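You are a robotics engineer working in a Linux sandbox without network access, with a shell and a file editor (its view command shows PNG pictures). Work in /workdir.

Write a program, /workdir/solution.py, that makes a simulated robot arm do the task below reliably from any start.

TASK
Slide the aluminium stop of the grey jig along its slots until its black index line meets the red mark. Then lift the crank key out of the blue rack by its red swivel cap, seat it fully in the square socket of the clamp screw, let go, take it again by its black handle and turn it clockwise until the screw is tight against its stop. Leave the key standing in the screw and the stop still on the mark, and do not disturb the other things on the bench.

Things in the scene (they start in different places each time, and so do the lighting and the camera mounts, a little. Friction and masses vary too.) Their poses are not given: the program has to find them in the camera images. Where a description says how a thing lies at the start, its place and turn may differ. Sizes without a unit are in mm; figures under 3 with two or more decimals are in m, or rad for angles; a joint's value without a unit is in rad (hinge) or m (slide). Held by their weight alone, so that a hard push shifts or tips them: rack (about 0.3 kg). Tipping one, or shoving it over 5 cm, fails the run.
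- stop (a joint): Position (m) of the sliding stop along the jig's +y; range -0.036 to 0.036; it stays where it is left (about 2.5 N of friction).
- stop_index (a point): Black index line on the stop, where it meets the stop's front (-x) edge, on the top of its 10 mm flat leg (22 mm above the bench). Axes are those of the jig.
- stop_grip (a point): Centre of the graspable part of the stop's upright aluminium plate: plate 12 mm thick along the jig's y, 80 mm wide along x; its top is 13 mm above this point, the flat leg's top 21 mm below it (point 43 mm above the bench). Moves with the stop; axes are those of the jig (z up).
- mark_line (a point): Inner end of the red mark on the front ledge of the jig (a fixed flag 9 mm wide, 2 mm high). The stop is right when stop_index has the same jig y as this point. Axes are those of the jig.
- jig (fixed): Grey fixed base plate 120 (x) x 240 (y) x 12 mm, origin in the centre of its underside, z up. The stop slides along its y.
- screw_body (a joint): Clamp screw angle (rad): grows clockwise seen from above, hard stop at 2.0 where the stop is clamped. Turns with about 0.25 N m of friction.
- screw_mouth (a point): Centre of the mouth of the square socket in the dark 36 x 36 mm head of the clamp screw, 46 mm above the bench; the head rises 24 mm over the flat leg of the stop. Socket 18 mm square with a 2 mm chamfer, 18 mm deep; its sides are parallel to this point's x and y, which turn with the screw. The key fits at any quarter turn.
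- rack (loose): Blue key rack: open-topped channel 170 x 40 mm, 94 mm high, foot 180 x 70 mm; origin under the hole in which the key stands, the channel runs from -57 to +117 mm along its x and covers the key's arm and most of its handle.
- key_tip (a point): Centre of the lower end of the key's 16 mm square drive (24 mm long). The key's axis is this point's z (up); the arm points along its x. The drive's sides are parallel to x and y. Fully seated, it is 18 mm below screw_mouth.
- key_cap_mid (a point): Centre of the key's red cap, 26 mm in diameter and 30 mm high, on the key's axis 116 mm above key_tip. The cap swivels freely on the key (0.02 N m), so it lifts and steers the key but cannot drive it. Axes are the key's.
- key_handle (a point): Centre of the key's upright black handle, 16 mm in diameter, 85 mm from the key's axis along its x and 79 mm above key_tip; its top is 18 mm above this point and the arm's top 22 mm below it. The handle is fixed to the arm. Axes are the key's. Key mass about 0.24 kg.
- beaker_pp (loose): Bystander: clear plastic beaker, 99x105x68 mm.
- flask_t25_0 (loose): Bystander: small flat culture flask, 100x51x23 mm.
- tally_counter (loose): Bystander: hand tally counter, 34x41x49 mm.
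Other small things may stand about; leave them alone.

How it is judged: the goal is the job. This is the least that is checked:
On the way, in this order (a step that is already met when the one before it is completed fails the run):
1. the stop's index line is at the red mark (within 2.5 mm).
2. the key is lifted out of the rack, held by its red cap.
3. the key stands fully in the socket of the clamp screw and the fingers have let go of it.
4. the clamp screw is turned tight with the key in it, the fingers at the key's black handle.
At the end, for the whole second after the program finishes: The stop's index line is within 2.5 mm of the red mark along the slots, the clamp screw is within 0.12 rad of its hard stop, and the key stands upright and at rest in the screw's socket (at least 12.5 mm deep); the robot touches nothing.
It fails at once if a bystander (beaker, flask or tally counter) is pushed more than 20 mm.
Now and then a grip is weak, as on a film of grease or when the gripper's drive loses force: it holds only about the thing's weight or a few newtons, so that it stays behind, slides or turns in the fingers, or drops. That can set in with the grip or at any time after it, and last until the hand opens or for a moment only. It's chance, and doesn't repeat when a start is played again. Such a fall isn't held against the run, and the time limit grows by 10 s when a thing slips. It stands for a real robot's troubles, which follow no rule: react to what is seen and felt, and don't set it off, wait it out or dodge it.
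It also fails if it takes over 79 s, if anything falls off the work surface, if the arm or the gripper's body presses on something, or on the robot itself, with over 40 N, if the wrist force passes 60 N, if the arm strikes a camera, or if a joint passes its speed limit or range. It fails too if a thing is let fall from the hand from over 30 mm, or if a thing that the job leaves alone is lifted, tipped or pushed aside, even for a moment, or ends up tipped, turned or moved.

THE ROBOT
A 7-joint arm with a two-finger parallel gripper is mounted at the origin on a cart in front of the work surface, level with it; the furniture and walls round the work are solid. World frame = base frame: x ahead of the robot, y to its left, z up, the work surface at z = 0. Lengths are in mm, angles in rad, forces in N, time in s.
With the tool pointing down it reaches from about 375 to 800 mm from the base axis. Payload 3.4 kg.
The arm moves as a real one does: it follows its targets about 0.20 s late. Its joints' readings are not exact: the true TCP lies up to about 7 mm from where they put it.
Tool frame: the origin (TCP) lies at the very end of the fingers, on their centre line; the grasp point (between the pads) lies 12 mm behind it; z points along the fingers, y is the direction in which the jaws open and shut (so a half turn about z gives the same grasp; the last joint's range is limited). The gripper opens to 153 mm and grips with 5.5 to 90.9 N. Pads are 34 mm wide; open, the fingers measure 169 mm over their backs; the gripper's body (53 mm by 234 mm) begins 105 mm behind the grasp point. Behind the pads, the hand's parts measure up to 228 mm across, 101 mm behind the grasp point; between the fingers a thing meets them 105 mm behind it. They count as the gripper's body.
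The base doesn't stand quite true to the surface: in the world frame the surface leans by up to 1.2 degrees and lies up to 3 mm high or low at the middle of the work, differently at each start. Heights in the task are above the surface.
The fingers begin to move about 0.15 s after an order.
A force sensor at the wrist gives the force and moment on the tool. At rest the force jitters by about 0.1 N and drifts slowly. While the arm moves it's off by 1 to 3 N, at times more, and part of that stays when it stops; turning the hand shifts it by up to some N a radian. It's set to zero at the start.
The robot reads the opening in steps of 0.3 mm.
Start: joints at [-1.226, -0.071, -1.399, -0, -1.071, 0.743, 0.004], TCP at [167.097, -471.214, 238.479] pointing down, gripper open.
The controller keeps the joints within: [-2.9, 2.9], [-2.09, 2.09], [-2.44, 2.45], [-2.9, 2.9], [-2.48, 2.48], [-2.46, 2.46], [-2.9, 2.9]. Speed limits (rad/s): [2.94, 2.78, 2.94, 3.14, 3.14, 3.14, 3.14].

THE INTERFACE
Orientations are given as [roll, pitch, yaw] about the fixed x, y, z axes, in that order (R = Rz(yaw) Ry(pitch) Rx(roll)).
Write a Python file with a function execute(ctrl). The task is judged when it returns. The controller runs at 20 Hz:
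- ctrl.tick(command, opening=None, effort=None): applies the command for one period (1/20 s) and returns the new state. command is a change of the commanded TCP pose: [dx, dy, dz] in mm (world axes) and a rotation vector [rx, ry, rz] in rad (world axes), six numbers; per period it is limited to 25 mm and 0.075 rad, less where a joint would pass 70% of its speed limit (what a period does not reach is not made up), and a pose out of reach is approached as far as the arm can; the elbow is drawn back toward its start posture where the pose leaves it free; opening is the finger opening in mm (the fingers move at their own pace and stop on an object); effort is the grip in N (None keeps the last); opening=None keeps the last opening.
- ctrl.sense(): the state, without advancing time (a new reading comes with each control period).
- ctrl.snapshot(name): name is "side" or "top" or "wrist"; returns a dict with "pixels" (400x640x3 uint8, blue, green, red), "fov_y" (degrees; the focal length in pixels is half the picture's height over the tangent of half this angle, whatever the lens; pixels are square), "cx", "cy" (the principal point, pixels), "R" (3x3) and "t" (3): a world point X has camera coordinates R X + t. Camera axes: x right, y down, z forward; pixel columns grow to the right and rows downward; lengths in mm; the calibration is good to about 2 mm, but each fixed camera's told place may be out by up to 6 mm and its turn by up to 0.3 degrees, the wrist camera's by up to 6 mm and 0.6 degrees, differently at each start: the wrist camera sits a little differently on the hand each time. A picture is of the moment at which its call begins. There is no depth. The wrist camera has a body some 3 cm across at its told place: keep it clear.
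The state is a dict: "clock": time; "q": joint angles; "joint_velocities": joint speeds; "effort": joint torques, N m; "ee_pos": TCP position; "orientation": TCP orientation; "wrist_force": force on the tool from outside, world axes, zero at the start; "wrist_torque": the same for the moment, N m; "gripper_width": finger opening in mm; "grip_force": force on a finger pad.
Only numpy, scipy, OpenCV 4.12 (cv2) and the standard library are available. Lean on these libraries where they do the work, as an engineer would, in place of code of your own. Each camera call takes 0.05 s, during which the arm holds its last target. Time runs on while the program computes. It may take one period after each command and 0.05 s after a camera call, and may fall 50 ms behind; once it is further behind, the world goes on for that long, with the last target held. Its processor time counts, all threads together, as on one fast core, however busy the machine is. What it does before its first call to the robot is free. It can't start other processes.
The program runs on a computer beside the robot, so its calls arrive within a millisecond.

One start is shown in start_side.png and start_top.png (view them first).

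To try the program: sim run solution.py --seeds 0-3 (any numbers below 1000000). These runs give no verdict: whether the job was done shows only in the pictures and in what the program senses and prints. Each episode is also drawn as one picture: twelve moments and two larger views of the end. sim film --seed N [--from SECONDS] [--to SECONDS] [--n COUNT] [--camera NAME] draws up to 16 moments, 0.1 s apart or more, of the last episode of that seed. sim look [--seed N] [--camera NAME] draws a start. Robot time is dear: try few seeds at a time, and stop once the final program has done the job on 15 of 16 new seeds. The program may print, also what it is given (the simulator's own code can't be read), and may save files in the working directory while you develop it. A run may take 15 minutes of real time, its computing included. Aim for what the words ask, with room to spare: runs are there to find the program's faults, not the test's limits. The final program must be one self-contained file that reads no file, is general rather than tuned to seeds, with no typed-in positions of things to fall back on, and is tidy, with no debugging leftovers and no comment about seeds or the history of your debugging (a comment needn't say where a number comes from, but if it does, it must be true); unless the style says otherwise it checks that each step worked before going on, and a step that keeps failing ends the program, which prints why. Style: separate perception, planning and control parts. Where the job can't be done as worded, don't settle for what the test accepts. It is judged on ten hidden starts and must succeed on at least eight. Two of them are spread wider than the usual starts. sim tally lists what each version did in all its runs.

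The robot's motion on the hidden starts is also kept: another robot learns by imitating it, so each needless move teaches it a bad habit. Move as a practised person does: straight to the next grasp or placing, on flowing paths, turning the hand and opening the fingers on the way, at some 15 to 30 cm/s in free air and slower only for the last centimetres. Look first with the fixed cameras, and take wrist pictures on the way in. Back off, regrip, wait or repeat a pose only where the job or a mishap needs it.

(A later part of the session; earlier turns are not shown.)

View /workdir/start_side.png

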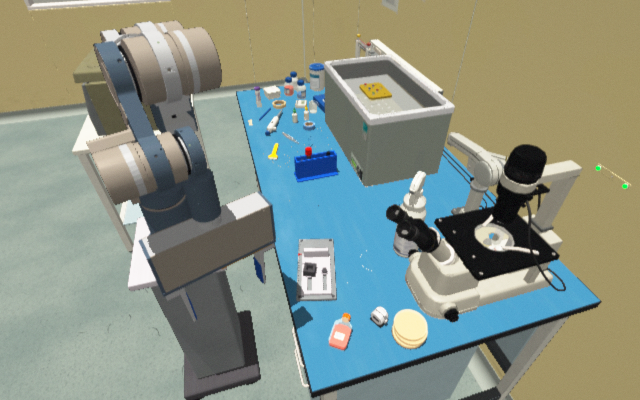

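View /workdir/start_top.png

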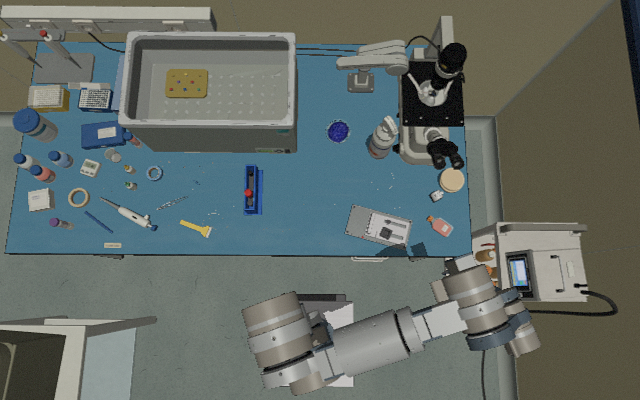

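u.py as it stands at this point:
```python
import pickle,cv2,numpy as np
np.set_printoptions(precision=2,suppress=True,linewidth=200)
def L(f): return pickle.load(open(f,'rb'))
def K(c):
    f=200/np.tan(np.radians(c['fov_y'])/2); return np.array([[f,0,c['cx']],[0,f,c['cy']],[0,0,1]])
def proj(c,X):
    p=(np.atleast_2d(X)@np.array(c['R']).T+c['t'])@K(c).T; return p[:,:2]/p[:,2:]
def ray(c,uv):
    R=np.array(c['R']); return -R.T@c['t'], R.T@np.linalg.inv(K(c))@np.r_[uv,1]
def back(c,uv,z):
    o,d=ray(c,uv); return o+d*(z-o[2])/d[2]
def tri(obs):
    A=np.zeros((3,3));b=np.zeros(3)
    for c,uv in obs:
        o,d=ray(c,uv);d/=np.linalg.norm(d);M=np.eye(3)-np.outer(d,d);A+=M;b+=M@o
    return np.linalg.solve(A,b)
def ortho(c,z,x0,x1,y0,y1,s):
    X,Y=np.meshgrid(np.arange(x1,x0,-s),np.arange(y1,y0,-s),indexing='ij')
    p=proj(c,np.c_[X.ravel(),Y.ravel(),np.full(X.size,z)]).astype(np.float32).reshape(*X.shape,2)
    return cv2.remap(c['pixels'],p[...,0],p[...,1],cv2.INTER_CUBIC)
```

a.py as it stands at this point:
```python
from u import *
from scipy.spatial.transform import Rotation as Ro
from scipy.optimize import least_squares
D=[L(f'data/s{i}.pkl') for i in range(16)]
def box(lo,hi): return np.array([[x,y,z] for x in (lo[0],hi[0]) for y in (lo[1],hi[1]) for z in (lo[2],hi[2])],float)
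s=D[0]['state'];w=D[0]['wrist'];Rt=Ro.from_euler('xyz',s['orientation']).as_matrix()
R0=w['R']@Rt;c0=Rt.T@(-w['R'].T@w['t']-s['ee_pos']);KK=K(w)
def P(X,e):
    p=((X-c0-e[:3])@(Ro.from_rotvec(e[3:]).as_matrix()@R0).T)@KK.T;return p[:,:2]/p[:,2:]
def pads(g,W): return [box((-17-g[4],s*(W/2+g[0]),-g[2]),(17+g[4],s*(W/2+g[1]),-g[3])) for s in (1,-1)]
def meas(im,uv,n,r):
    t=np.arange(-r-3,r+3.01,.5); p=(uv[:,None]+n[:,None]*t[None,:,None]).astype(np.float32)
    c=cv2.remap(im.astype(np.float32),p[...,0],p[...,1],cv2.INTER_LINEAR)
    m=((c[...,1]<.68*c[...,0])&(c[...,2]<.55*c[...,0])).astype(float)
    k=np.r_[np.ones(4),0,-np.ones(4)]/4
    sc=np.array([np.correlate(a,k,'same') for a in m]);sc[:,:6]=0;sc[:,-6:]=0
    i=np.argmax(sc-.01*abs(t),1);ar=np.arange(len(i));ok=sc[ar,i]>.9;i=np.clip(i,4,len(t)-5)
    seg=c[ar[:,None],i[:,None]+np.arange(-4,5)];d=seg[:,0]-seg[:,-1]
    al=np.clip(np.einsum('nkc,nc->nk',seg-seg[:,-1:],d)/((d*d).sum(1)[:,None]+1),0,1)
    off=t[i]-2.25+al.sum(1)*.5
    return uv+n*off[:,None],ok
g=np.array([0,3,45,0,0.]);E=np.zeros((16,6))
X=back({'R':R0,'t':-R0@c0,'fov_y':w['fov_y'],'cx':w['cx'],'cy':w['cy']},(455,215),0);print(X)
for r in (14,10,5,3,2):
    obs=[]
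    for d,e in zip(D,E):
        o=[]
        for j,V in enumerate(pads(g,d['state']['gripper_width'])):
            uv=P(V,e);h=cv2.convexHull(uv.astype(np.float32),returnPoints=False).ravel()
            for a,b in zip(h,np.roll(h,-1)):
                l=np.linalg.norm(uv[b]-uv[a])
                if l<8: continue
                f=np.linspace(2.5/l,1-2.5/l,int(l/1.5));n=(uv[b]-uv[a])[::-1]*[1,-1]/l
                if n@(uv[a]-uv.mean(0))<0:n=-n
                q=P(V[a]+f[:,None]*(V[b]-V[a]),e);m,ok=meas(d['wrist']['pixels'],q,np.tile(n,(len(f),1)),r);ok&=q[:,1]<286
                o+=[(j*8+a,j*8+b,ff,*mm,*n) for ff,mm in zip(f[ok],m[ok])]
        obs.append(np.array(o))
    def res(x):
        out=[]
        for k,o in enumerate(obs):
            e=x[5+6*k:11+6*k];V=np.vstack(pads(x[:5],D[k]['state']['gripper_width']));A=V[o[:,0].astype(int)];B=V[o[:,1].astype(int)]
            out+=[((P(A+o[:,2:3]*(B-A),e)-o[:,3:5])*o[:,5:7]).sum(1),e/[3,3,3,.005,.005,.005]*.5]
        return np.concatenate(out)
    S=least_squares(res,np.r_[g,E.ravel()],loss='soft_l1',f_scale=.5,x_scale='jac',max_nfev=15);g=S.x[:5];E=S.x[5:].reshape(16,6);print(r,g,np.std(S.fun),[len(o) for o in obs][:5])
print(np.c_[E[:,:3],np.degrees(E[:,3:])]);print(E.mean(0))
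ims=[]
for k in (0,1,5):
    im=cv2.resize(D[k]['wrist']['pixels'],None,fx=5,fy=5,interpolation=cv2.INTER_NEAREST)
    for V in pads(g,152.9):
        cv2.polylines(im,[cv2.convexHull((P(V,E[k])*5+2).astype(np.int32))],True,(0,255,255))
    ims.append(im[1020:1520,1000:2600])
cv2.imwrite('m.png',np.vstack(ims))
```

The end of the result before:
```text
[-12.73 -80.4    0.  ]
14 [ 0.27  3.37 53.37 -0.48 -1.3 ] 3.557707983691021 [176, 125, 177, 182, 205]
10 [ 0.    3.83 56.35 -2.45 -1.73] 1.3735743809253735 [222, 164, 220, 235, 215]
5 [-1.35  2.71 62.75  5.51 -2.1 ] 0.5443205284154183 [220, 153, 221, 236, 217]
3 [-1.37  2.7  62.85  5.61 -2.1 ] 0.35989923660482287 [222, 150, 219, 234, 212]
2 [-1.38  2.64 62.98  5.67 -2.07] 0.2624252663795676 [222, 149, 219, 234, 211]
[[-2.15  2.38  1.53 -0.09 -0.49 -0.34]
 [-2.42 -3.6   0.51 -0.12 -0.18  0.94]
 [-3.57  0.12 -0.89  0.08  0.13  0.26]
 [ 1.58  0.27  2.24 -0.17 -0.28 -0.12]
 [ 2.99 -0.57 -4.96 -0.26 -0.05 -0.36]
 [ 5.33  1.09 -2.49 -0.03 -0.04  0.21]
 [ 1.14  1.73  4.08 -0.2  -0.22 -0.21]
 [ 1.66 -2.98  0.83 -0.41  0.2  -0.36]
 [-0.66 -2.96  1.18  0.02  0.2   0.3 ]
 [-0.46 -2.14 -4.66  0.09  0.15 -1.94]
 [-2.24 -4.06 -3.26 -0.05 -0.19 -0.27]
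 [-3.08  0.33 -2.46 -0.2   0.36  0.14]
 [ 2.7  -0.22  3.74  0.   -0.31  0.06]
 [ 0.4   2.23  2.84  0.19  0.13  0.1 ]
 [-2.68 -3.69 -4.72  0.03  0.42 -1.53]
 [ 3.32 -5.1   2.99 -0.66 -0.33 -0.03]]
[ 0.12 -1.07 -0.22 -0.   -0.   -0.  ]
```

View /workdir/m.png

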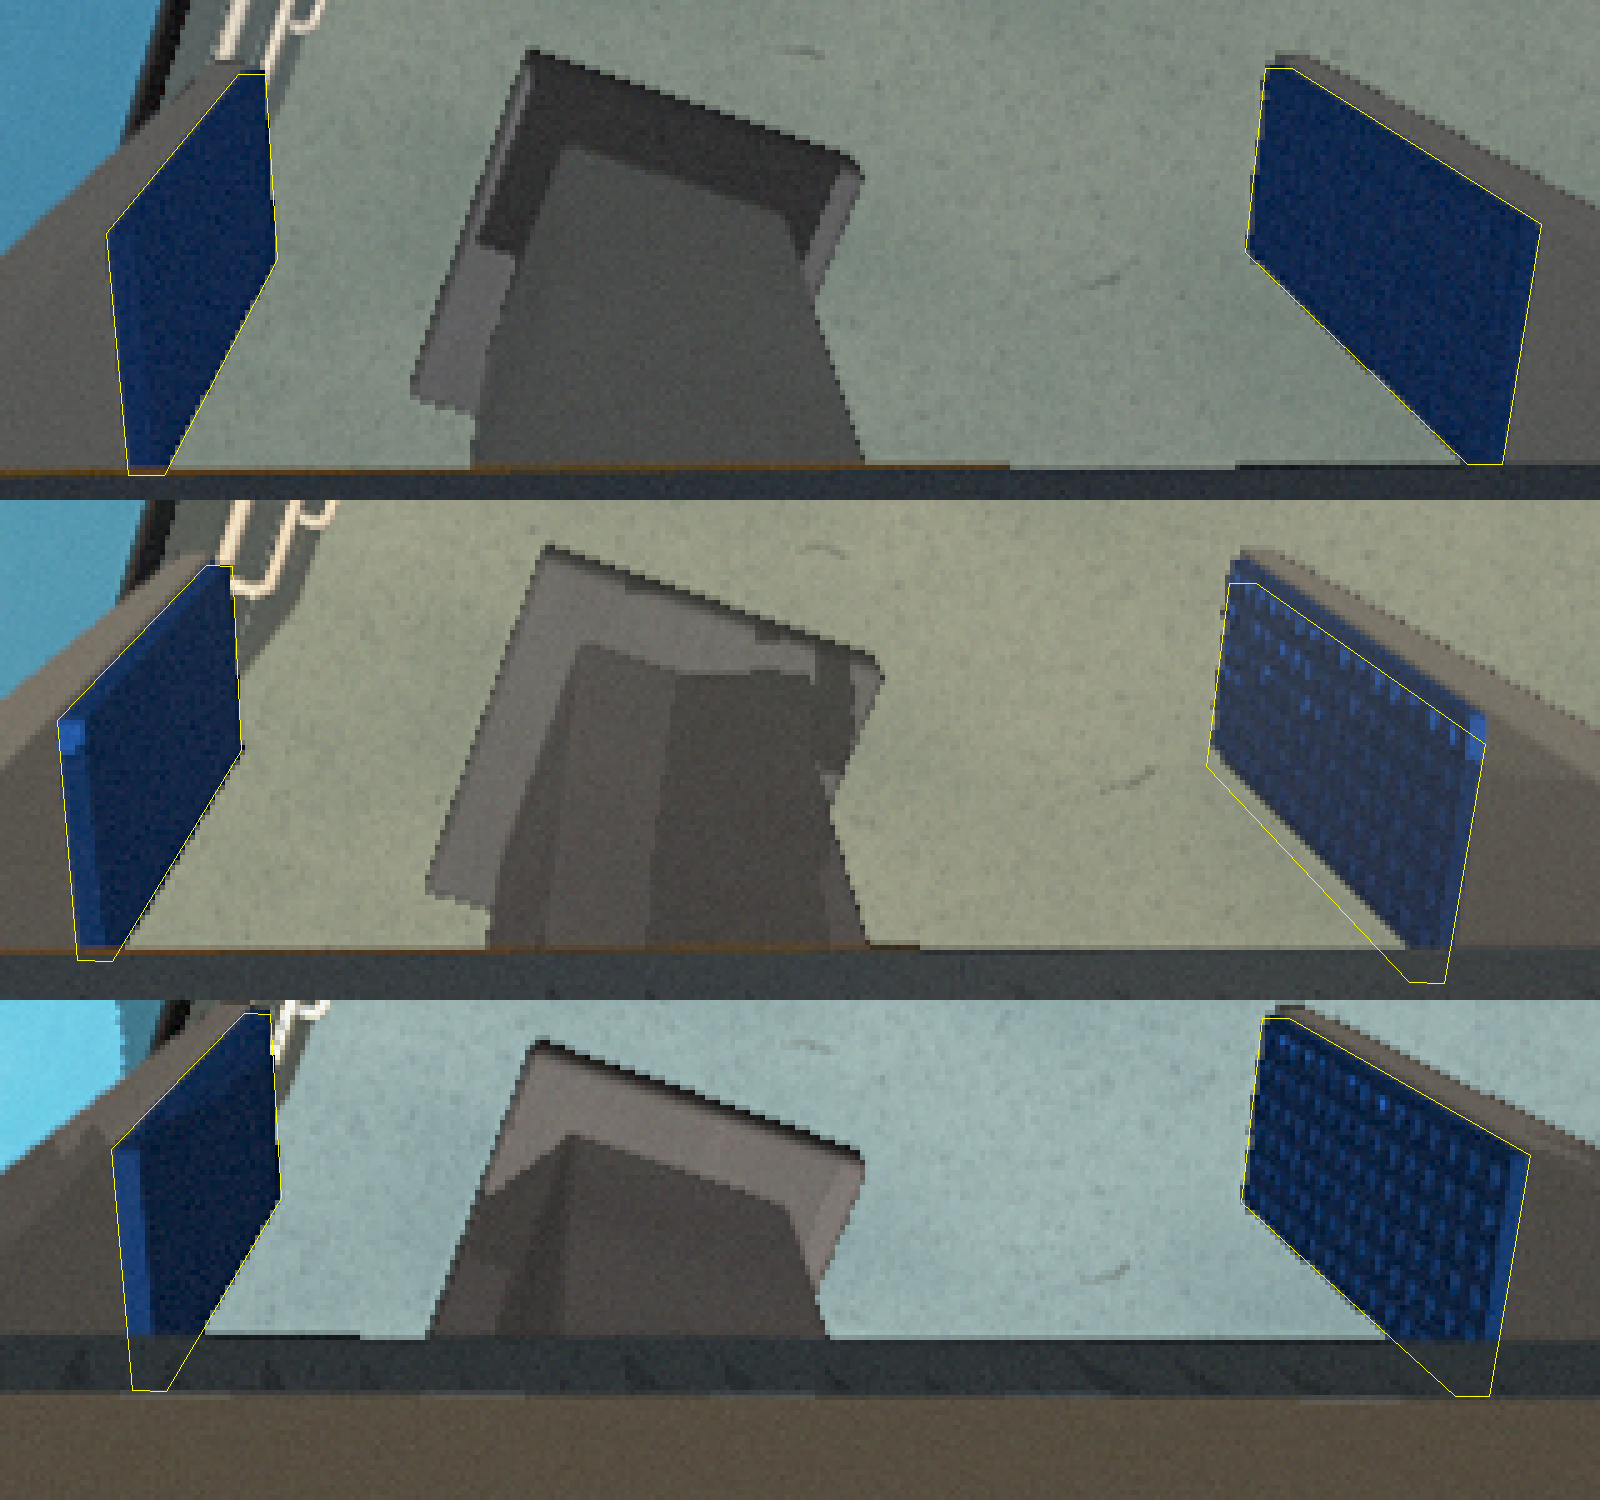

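```bash
cd /workdir; python3 - <<'E'
s=open('a.py').read()
s=s.replace("(c[...,1]<.68*c[...,0])&(c[...,2]<.55*c[...,0])","(c[...,1]<.74*c[...,0])&(c[...,2]<.72*c[...,0])")
s=s.replace("def box(","log,sh=L('data/p1.pkl');D+=[{'state':a[0],'wrist':a[1]} for a in (sh[1],sh[2],sh[4],sh[6])];I=list(range(16))+[0]*4\ndef box(")
s=s.replace("zip(D,E)","zip(D,E[I])").replace("e=x[5+6*k:11+6*k]","e=x[5+6*I[k]:11+6*I[k]]").replace("e/[3,3,3,.005,.005,.005]*.5","e/[3,3,3,.005,.005,.005]*.5*(k<16)")
s=s.replace("g=np.array([0,3,45,0,0.])","g=np.array([0,4,58,1,-1.5])").replace("(14,10,5,3,2)","(14,10,8,5,3,2)")
open('a.py','w').write(s)
E
python3 a.py; python3 -c "
from u import *
for s in (1,9,14,5): print(L(f'data/s{s}.pkl')['wrist']['pixels'][255:265,470:480].mean((0,1)))"
```

```text
[-12.73 -80.4    0.  ]
14 [ 0.05  3.93 59.28  0.83 -1.77] 1.4923635055501772 [235, 210, 234, 240, 223]
10 [-0.18  2.81 63.2   3.09 -1.46] 0.9069834206345958 [223, 208, 218, 236, 226]
8 [-0.17  2.79 63.22  3.03 -1.44] 0.6714192623236686 [226, 202, 224, 238, 228]
5 [-0.16  2.8  63.2   3.01 -1.44] 0.44764962950874315 [226, 198, 223, 238, 225]
3 [-0.15  2.81 63.21  3.01 -1.43] 0.3114953323870951 [226, 197, 223, 238, 221]
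2 [-0.15  2.82 63.22  3.01 -1.43] 0.27666141945344647 [226, 195, 223, 238, 221]
[[-3.13  1.54  0.75 -0.06 -0.21 -0.43]
 [-1.55 -5.12 -0.25 -0.24  0.1  -0.23]
 [-4.4  -0.96 -1.75  0.04  0.45  0.19]
 [ 0.7  -0.73  1.45 -0.17  0.03 -0.18]
 [ 2.13 -1.6  -5.76 -0.25  0.26 -0.39]
 [ 4.55  0.11 -3.33 -0.05  0.26  0.15]
 [ 0.35  0.6   3.2  -0.24  0.13 -0.27]
 [ 0.96 -3.89  0.03 -0.46  0.48 -0.42]
 [-1.31 -3.89  0.35 -0.05  0.47  0.24]
 [-0.57  0.61  1.05  0.29  0.39 -0.09]
 [-3.01 -4.88 -4.02 -0.08  0.05 -0.33]
 [-3.84 -0.78 -3.35 -0.25  0.69  0.08]
 [ 1.83 -1.21  2.96 -0.01 -0.01 -0.01]
 [-0.49  1.08  1.99  0.18  0.49  0.03]
 [-2.67  0.73  0.18  0.08 -0.04 -0.11]
 [ 2.68 -6.21  2.15 -0.71  0.01 -0.07]]
[-0.48 -1.54 -0.27 -0.    0.   -0.  ]
[77.19 54.37 42.8 ]
[73.55 47.94 32.99]
[72.19 49.58 37.32]
[69.95 37.76 15.61]
```

```bash
cd /workdir; cat > per.py <<'E'
import cv2
import numpy as np
from scipy.optimize import least_squares
from scipy.spatial.transform import Rotation

UP = np.array([0.0, 0.0, 1.0])

def wrap(angle, period=2 * np.pi):
    return (angle + period / 2) % period - period / 2

def frame(origin=(0, 0, 0), rotvec=(0, 0, 0)):
    T = np.eye(4)
    T[:3, :3] = cv2.Rodrigues(np.array(rotvec, float))[0]
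    T[:3, 3] = origin
    return T

def apply(T, points):
    return np.asarray(points, float) @ T[:3, :3].T + T[:3, 3]

def yaw_of(T):
    return np.arctan2(T[1, 0], T[0, 0])

def box(xs, ys, zs):
    return np.array([(x, y, z) for x in xs for y in ys for z in zs], float)

def cylinder(radius, zs, x=0.0):
    turn = np.linspace(0, 2 * np.pi, 20, endpoint=False)
    return np.array([(x + radius * np.cos(a), radius * np.sin(a), z) for z in zs for a in turn])

def tool_frame(state):
    return frame(state["ee_pos"], Rotation.from_euler("xyz", state["orientation"]).as_rotvec())

def is_navy(c):
    return (c[..., 1] < 0.74 * c[..., 0]) & (c[..., 2] < 0.72 * c[..., 0])
def is_rack(c):
    return (c[..., 1] < 0.64 * c[..., 0]) & (c[..., 2] < 0.45 * c[..., 0])
def is_grey(c):
    return c.min(-1) > 0.7 * c.max(-1)
def is_red(c):
    return c[..., 2] > 2.2 * np.maximum(c[..., 0], c[..., 1]) + 10

class View:
    def __init__(self, shot):
        self.pixels = shot["pixels"].astype(np.float32)
        self.focal = len(self.pixels) / 2 / np.tan(np.radians(shot["fov_y"]) / 2)
        self.principal = np.array([shot["cx"], shot["cy"]])
        self.from_world = np.eye(4)
        self.from_world[:3, :3], self.from_world[:3, 3] = shot["R"], shot["t"]
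        self.hidden = np.zeros(self.pixels.shape[:2], np.uint8)
    @property
    def eye(self):
        return np.linalg.inv(self.from_world)[:3, 3]
    def project(self, points):
        p = apply(self.from_world, points)
        return p[..., :2] / p[..., 2:] * self.focal + self.principal
    def on_level(self, uv, z):
        ray = self.from_world[:3, :3].T @ np.append((uv - self.principal) / self.focal, 1)
        return self.eye + ray * (z - self.eye[2]) / ray[2]
    def colours(self, uv):
        return cv2.remap(self.pixels, uv.astype(np.float32), None, cv2.INTER_LINEAR)
    def visible(self, uv):
        return cv2.remap(self.hidden, uv.astype(np.float32), None, cv2.INTER_NEAREST, borderValue=1) == 0
    def hide(self, solid):
        hull = cv2.convexHull(np.round(self.project(solid)).astype(np.int32))
        cv2.fillConvexPoly(self.hidden, hull, 1)
        cv2.polylines(self.hidden, [hull], True, 1, 3)

def outline_samples(uv, spacing):
    hull = cv2.convexHull(uv.astype(np.float32), returnPoints=False).ravel()
    a, b = hull, np.roll(hull, -1)
    edge = uv[b] - uv[a]
    length = np.linalg.norm(edge, axis=1) + 1e-9
    ends = np.cumsum(length)
    along = np.arange(spacing / 2, ends[-1], spacing)
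    i = np.searchsorted(ends, along)
    share = 1 - (ends[i] - along) / length[i]
    normal = edge[i, ::-1] * (1, -1) / length[i, None]
    weights = np.zeros((len(i), len(uv)))
    weights[np.arange(len(i)), a[i]] = 1 - share
    weights[np.arange(len(i)), b[i]] = share
    return weights, normal

def find_edges(view, uv, normal, inside, reach):
    steps = np.arange(-reach - 2, reach + 2.1, 0.5)
    lines = uv[:, None] + normal[:, None] * steps[:, None]
    windows = np.lib.stride_tricks.sliding_window_view
    colours = view.colours(lines)
    score = windows(inside(colours), 9, axis=1) @ np.array([1, 1, 1, 1, 0, -1, -1, -1, -1]) / 4
    score *= windows(view.visible(lines), 9, axis=1).all(-1)
    best = np.argmax(score - 0.01 * abs(steps[4:-4]), axis=1)
    rows = np.arange(len(uv))
    run = colours[rows[:, None], best[:, None] + np.arange(9)]
    run = run - run[:, -1:]
    cover = np.einsum("nkc,nc->nk", run, run[:, 0]) / ((run[:, 0] ** 2).sum(1)[:, None] + 1)
    offset = steps[best] - 0.25 + 0.5 * np.clip(cover, 0, 1).sum(1)
    return uv + normal * offset[:, None], score[rows, best] > 0.9

def fit_pose(view, guess, solids, sigma, reaches, spacing=3.0):
    """solids: [(vertices, inside)]"""
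    x = np.zeros(6); sigma=np.array(sigma,float)
    def pose(x): return guess @ frame(x[:3] * sigma[:3], x[3:] * sigma[3:])
    for reach in reaches:
        T = pose(x)
        found = []
        for vertices, inside in solids:
            weights, normal = outline_samples(view.project(apply(T, vertices)), spacing)
            points = weights @ vertices
            uv, ok = find_edges(view, view.project(apply(T, points)), normal, inside, reach)
            found.append(np.c_[points, uv, normal][ok])
        points, uv, normal = np.split(np.vstack(found), [3, 5], axis=1)
        def residual(x):
            miss = ((view.project(apply(pose(x), points)) - uv) * normal).sum(1)
            scale = 0.3 + reach / 10
            return np.r_[np.sign(miss) * np.sqrt(np.log1p((miss / scale) ** 2)), x]
        x = least_squares(residual, x, method="lm", xtol=1e-2, ftol=1e-3, max_nfev=60).x
    miss = ((view.project(apply(pose(x), points)) - uv) * normal).sum(1)
    return pose(x), int((abs(miss) < 1).sum())

def hand_solids(w):
    out=[box((-27,60),(-117,117),(-117,-125))]
    for s in (1,-1):
        out.append(np.vstack([box((-17,17),(s*w/2,s*(w/2+9)),(0,)),box((-17,17),(s*w/2,s*(w/2+20)),(-100,))]))
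        out.append(box((-17,17),(s*w/2,s*(w/2+50)),(-117,-95)))
    return out
def pads(w):
    return [box((-15.5,15.5),(s*w/2,s*(w/2+3)),(-63,-3)) for s in (1,-1)]
def calibrate(shot,state):
    v=View(shot); tool=tool_frame(state)
    eye=np.eye(4); eye[:3,3]=v.eye
    local=np.linalg.inv(eye)@tool
    T,n=fit_pose(v,eye,[(apply(local,p),is_navy) for p in pads(state['gripper_width'])],[3,3,3,.005,.005,.005],(14,8,4,2),2)
    return v.from_world@T@local,n
def wrist(shot,state,mount):
    v=View(shot); tool=tool_frame(state); v.from_world=mount@np.linalg.inv(tool)
    for s in hand_solids(state['gripper_width']): v.hide(apply(tool,s))
    return v
PLATE=box((-60,60),(-120,120),(0,12))
E
cat > b.py <<'E'
from u import L
from per import *
import time
np.set_printoptions(precision=2,suppress=True,linewidth=200)
d=L('data/s0.pkl');log,sh=L('data/p1.pkl')
t=time.time();M,n=calibrate(d['wrist'],d['state']);print(np.linalg.inv(M)[:3,3]-[-76.2,22.1,-207.3],n,time.time()-t)
ims=[]
for k in (1,2,3,4,5,6):
    v=wrist(sh[k][1],sh[k][0],M);t=time.time()
    T,n=fit_pose(v,frame((502,176,0),(0,0,-.3)),[(PLATE,is_grey)],[10,10,5,.02,.02,.1],(14,6,3,2))
    print(T[:3,3],np.degrees(Rotation.from_matrix(T[:3,:3]).as_euler('xyz')),n,time.time()-t)
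    if k==2:
        im=v.pixels.copy();im[v.hidden>0]*=.6;cv2.imwrite('m2.png',cv2.resize(im,None,fx=2,fy=2))
    if k in(4,):
      for z in (12,22,46,56):
        X,Y=np.meshgrid(np.arange(65,-65,-.25),np.arange(125,-125,-.25),indexing='ij')
        im=v.colours(v.project(apply(T,np.stack([X,Y,X*0+z],-1)))).astype(np.uint8)
        for y in range(-120,121,10): cv2.line(im,(int((125-y)*4),0),(int((125-y)*4),15),(0,255,255));cv2.putText(im,str(y),(int((125-y)*4)-12,25),0,.35,(0,0,255))
        for x in range(-60,61,10): cv2.line(im,(0,int((65-x)*4)),(15,int((65-x)*4)),(0,255,255));cv2.putText(im,str(x),(15,int((65-x)*4)),0,.35,(0,0,255))
        ims.append(im)
cv2.imwrite('m.png',np.vstack([np.hstack(ims[:2]),np.hstack(ims[2:])]))
E
python3 b.py
```

View /workdir/m.png

View /workdir/m2.png

```text
[-3.01  1.44  0.47] 195 0.014229059219360352
[491.29 178.92  -3.79] [  1.53   0.05 -17.12] 178 0.01190328598022461
[493.5  172.69  -0.2 ] [ -0.72  -1.2  -16.42] 143 0.010187149047851562
[494.03 172.63   0.61] [ -0.54  -0.27 -16.55] 181 0.012352228164672852
[494.85 171.88   0.79] [  0.02   0.4  -16.75] 238 0.01252889633178711
[494.67 174.93  -0.24] [  0.59   0.57 -16.68] 162 0.013027667999267578
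[493.96 174.3    0.  ] [  0.76   0.61 -16.79] 196 0.013244152069091797
[ WARN:0@0.408] global loadsave.cpp:1063 imwrite_ Unsupported depth image for selected encoder is fallbacked to CV_8U.
```

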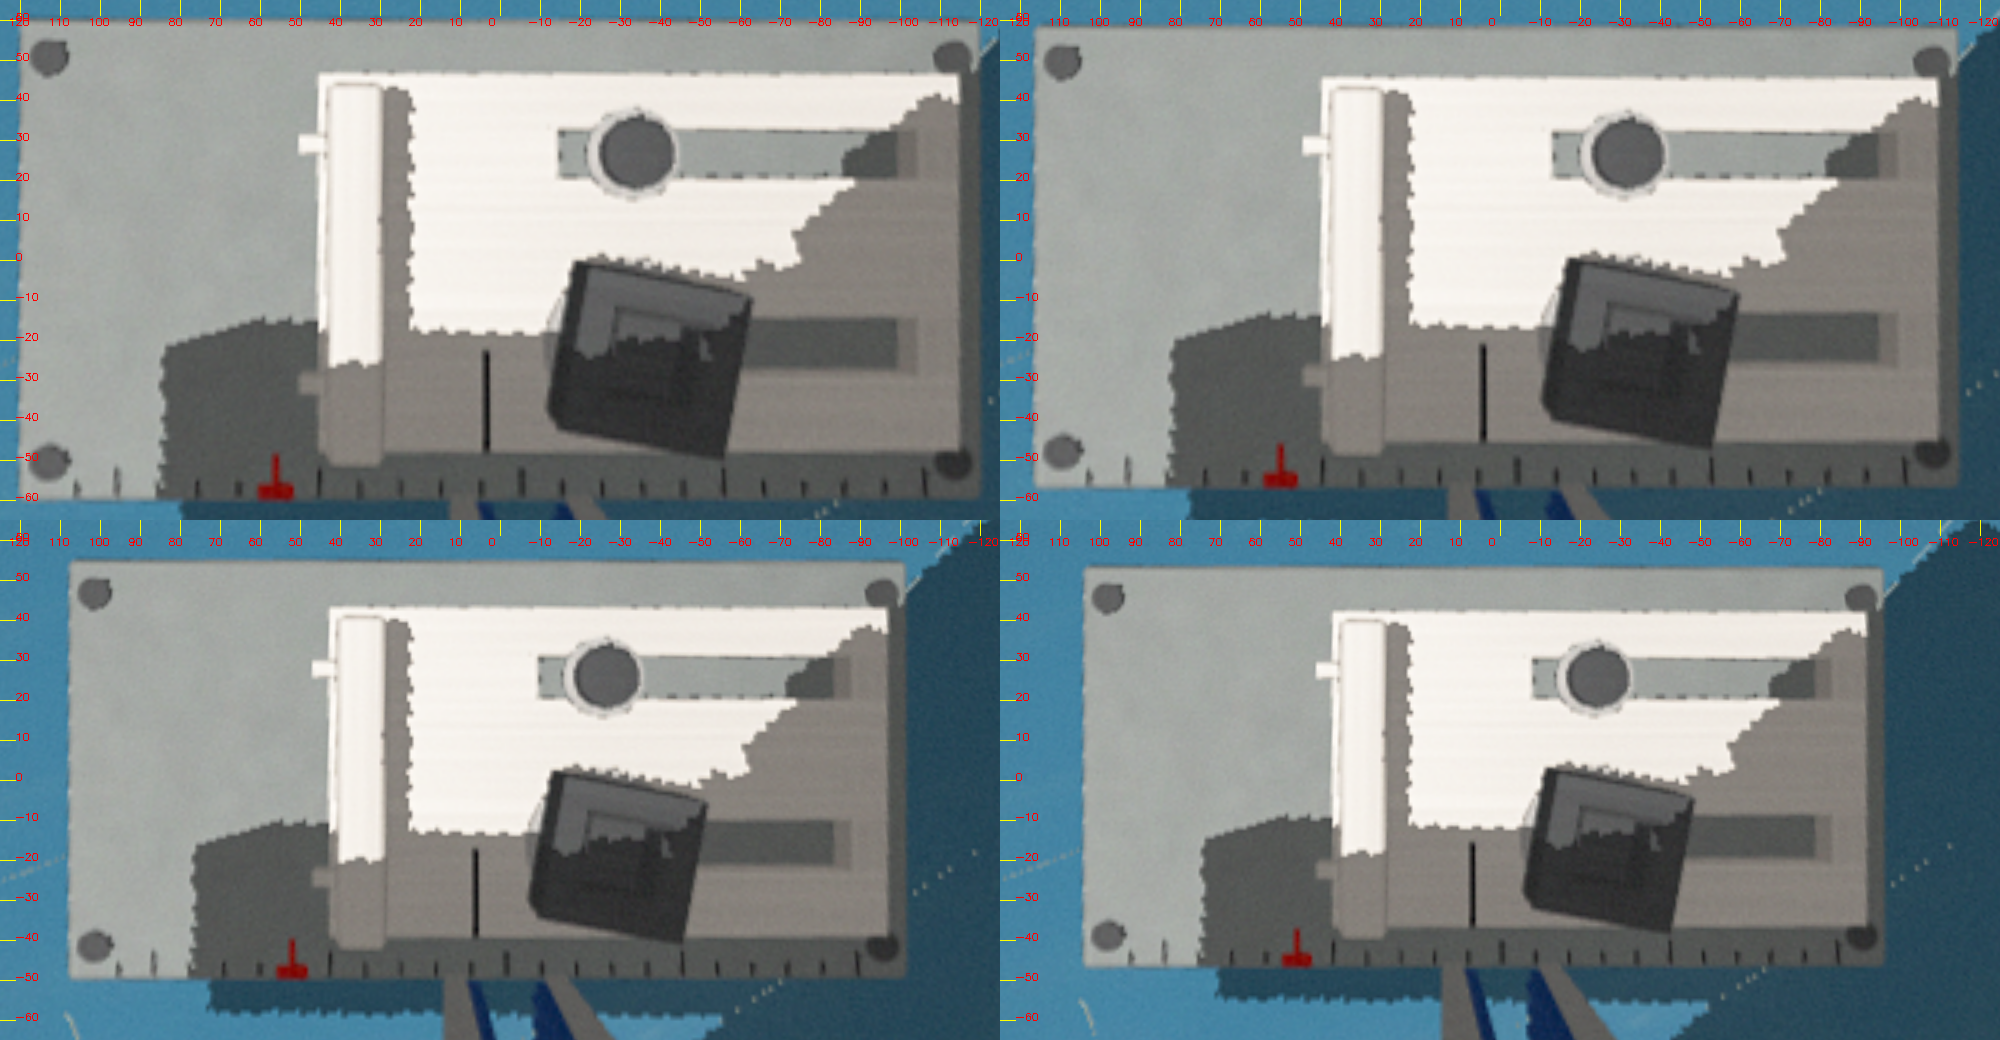

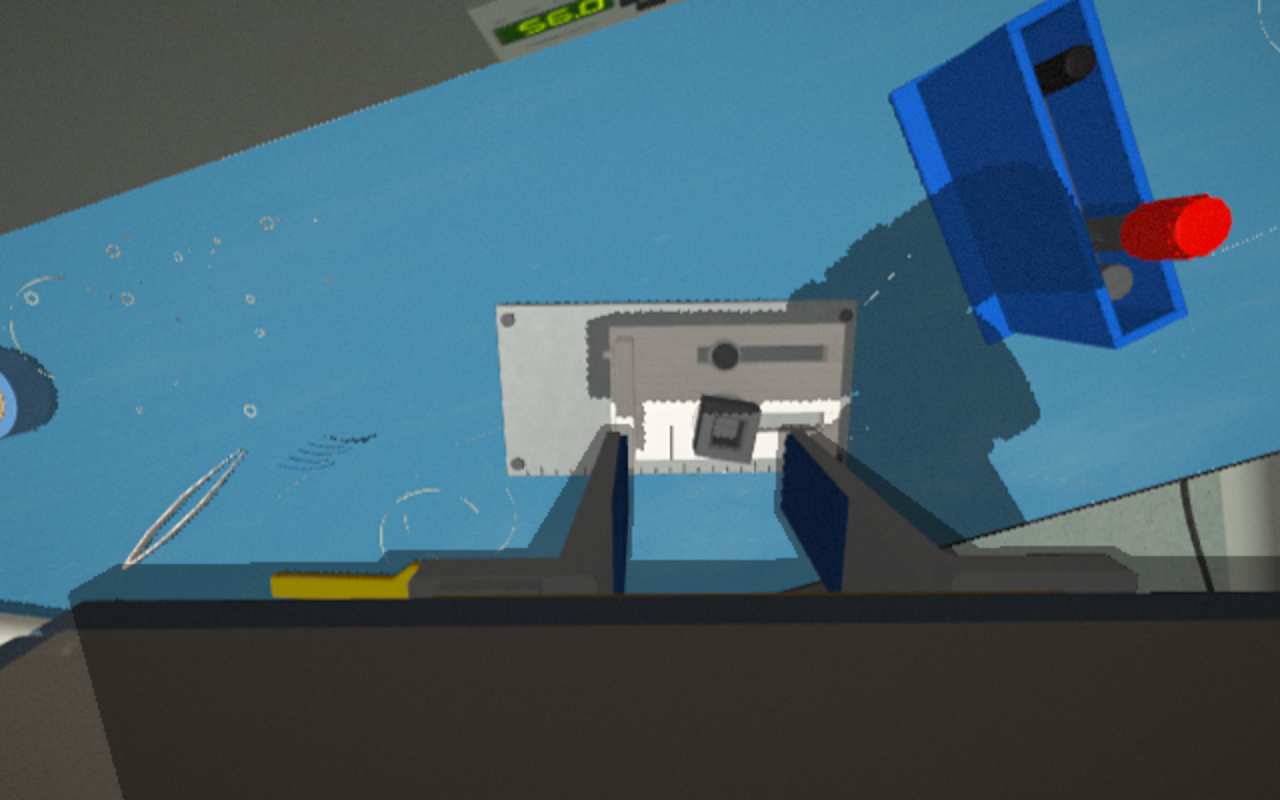

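```bash
cd /workdir; cat >> per.py <<'E'

def grid(xs, ys, z):
    X, Y = np.meshgrid(xs, ys, indexing="ij")
    return np.stack([X, Y, np.full(X.shape, float(z))], -1)

def patch(view, T, xs, ys, z):
    return view.colours(view.project(apply(T, grid(xs, ys, z))))

def find_jig(view):
    step = 5.0
    xs, ys = np.arange(250, 850, step), np.arange(-700, 700, step)
    colours = patch(view, np.eye(4), xs, ys, 12)
    grey = np.where(is_grey(colours), 1, -1).astype(np.float32)
    local = grid(*[np.arange(-32, 33) * step] * 2, 0)
    best = (-1, None)
    for yaw in np.radians(np.arange(-90, 90, 6)):
        x, y, _ = np.moveaxis(abs(apply(frame(rotvec=-yaw * UP), local)), -1, 0)
        margin = np.maximum(x - 60, y - 120)
        inner, ring = margin < 0, (margin > 0) & (margin < 22)
        kernel = (inner / inner.sum() - ring / ring.sum()) / 2
        _, score, _, (col, row) = cv2.minMaxLoc(cv2.filter2D(grey, -1, kernel))
        if score > best[0]:
            best = (score, frame((xs[row], ys[col], 0), yaw * UP))
    jig, n = fit_pose(view, best[1], [(PLATE, is_grey)], (8, 8, 1, .003, .003, .1), (4, 2), 1.5)
    span = np.arange(-10, 11, 4)
    ways = [jig, jig @ frame(rotvec=np.pi * UP)]
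    dark=[patch(view, T, span - 20, span - 30, 46).mean() for T in ways]
    return ways[np.argmin(dark)], best[0], n, dark

def find_rack(view):
    count, _, stats, centres = cv2.connectedComponentsWithStats(is_red(view.pixels).astype(np.uint8))
    turns = np.radians(np.arange(-180, 180, 3))
    along = np.arange(-52, 115, 6)
    rim = np.vstack([grid(along, (-18, 18), 94).reshape(-1, 3), grid((-55, 114), np.arange(-16, 17, 4), 94).reshape(-1, 3)])
    around = np.vstack([grid(along, (-58, 58), 50).reshape(-1, 3), grid((-95, 150), np.arange(-16, 17, 4), 50).reshape(-1, 3)])
    turned = [np.array([apply(frame(rotvec=a * UP), pts) for a in turns]) for pts in (rim, around)]
    best = (-1, None)
    for area, centre in zip(stats[1:, cv2.CC_STAT_AREA], centres[1:]):
        if area < 15: continue
        foot = view.on_level(centre, 128) * (1, 1, 0)
        inner, outer = (is_rack(view.colours(view.project(p + foot))).mean(1) for p in turned)
        score = inner - outer
        if score.max() > best[0]:
            best = (score.max(), frame(foot, turns[np.argmax(score)] * UP))
    rack, n = fit_pose(view, best[1], RACK, (5, 5, 1, .003, .003, .1), (3, 2), 1.5)
    return rack, best[0], n
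RACK=[(box((-57,117),(-20,20),(0,94)),is_rack),(box((-60,120),(-35,35),(0,8)),is_rack),(cylinder(13.3,(107,137)),is_red)]
E
cat > b.py <<'E'
from u import L
from per import *
import time
np.set_printoptions(precision=2,suppress=True,linewidth=200)
for s in range(16):
    d=L(f'data/s{s}.pkl');v=View(d['top']);t=time.time()
    J,a,n,dk=find_jig(v);t1=time.time();R,b,m=find_rack(v)
    print(s,J[:2,3],'%.2f %.2f'%(yaw_of(J),a),n,np.array(dk),'screw',apply(J,(-20,-30,0))[:2],'|',R[:2,3],'%.2f %.2f'%(yaw_of(R),b),m,'%.3f %.3f'%(t1-t,time.time()-t1))
d=L('data/s0.pkl');log,sh=L('data/p1.pkl');M,n=calibrate(d['wrist'],d['state']);R0=find_rack(View(d['top']))[0]
ims=[]
for k in (1,2,5,6):
    v=wrist(sh[k][1],sh[k][0],M)
    T,n=fit_pose(v,R0,RACK,[8,8,4,.01,.01,.05],(14,6,3,2));print(T[:3,3],np.degrees(Rotation.from_matrix(T[:3,:3]).as_euler('xyz')),n)
    im=cv2.resize(sh[k][1]['pixels'],None,fx=3,fy=3,interpolation=cv2.INTER_NEAREST)
    for V,_ in RACK: cv2.polylines(im,[cv2.convexHull((v.project(apply(T,V))*3+1).astype(np.int32))],True,(0,255,255))
    c=int(np.clip(v.project(apply(T,(30,0,60)))[0]*3,300,1620));ims.append(im[:900,c-300:c+300])
cv2.imwrite('m.png',np.hstack(ims))
E
python3 b.py
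```

View /workdir/m.png

```text
0 [503.83 177.03] -0.29 0.90 122 [ 81.25 160.77] screw [475.98 154.13] | [530.77 -63.23] 0.18 0.91 116 0.071 0.013
1 [ 545.15 -103.45] 0.27 0.90 123 [ 78.8 160.7] screw [ 533.82 -137.68] | [511.87  96.03] -0.08 0.69 80 0.063 0.013
2 [543.8  251.17] -0.25 0.88 119 [ 68.83 135.85] screw [517.12 226.91] | [ 560.73 -186.02] -0.35 0.93 102 0.061 0.011
3 [ 548.49 -254.8 ] 0.05 0.97 118 [ 78.39 194.22] screw [ 530.04 -285.78] | [534.27 100.74] -0.30 0.78 86 0.063 0.013
4 [605.87  96.79] -0.25 0.92 113 [ 84.21 180.9 ] screw [578.99  72.76] | [ 507.26 -250.01] -0.27 0.47 70 0.062 0.014
5 [ 560.96 -246.37] -0.13 0.93 107 [ 77.3  181.61] screw [ 537.13 -273.42] | [498.38 256.91] -0.37 0.59 85 0.063 0.012
6 [623.99 127.66] -0.07 0.93 110 [ 79.91 152.38] screw [601.92  99.15] | [1164.33 1053.27] 3.14 0.00 8 0.063 0.010
7 [ 589.62 -238.65] -0.16 0.90 117 [ 71.06 189.62] screw [ 565.02 -265.  ] | [462.96 159.89] 0.26 0.95 101 0.062 0.012
8 [633.27 100.64] 0.17 0.89 118 [ 79.5  191.48] screw [618.66  67.67] | [ 524.15 -132.83] -0.11 0.69 81 0.062 0.012
9 [ 445.82 -218.87] 0.16 0.90 119 [ 76.97 202.74] screw [ 430.94 -251.72] | [446.84  73.68] 0.37 0.35 42 0.064 0.013
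10 [521.19 195.79] -0.21 0.93 121 [ 91.88 184.76] screw [495.28 170.71] | [ 432.24 -281.45] 0.38 0.30 48 0.063 0.013
11 [591.84  99.67] -0.29 0.93 94 [ 62.91 144.25] screw [564.21  76.51] | [ 402.97 -112.84] -0.30 0.96 106 0.062 0.011
12 [ 466.47 -267.84] -0.20 0.93 120 [ 84.17 208.36] screw [ 441.   -293.37] | [424.06 219.91] -0.35 0.62 78 0.063 0.012
13 [ 456.85 -253.53] -0.14 0.91 119 [ 89.8  176.85] screw [ 432.81 -280.4 ] | [560.24  80.11] -0.45 0.49 61 0.064 0.012
14 [ 599.41 -112.08] 0.22 0.90 118 [ 72.99 187.14] screw [ 586.6  -145.78] | [501.05 230.21] 0.16 0.84 114 0.071 0.012
Traceback (most recent call last):
  File "/workdir/b.py", line 7, in <module>
    J,a,n,dk=find_jig(v);t1=time.time();R,b,m=find_rack(v)
                                              ~~~~~~~~~^^^
  File "/workdir/per.py", line 182, in find_rack
    rack, n = fit_pose(view, best[1], RACK, (5, 5, 1, .003, .003, .1), (3, 2), 1.5)
              ~~~~~~~~^^^^^^^^^^^^^^^^^^^^^^^^^^^^^^^^^^^^^^^^^^^^^^^^^^^^^^^^^^^^^
  File "/workdir/per.py", line 103, in fit_pose
    T = pose(x)
  File "/workdir/per.py", line 101, in pose
    def pose(x): return guess @ frame(x[:3] * sigma[:3], x[3:] * sigma[3:])
                        ~~~~~~^~~~~~~~~~~~~~~~~~~~~~~~~~~~~~~~~~~~~~~~~~~~~
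ValueError: matmul: Input operand 0 does not have enough dimensions (has 0, gufunc core with signature (n?,k),(k,m?)->(n?,m?) requires 1)
```

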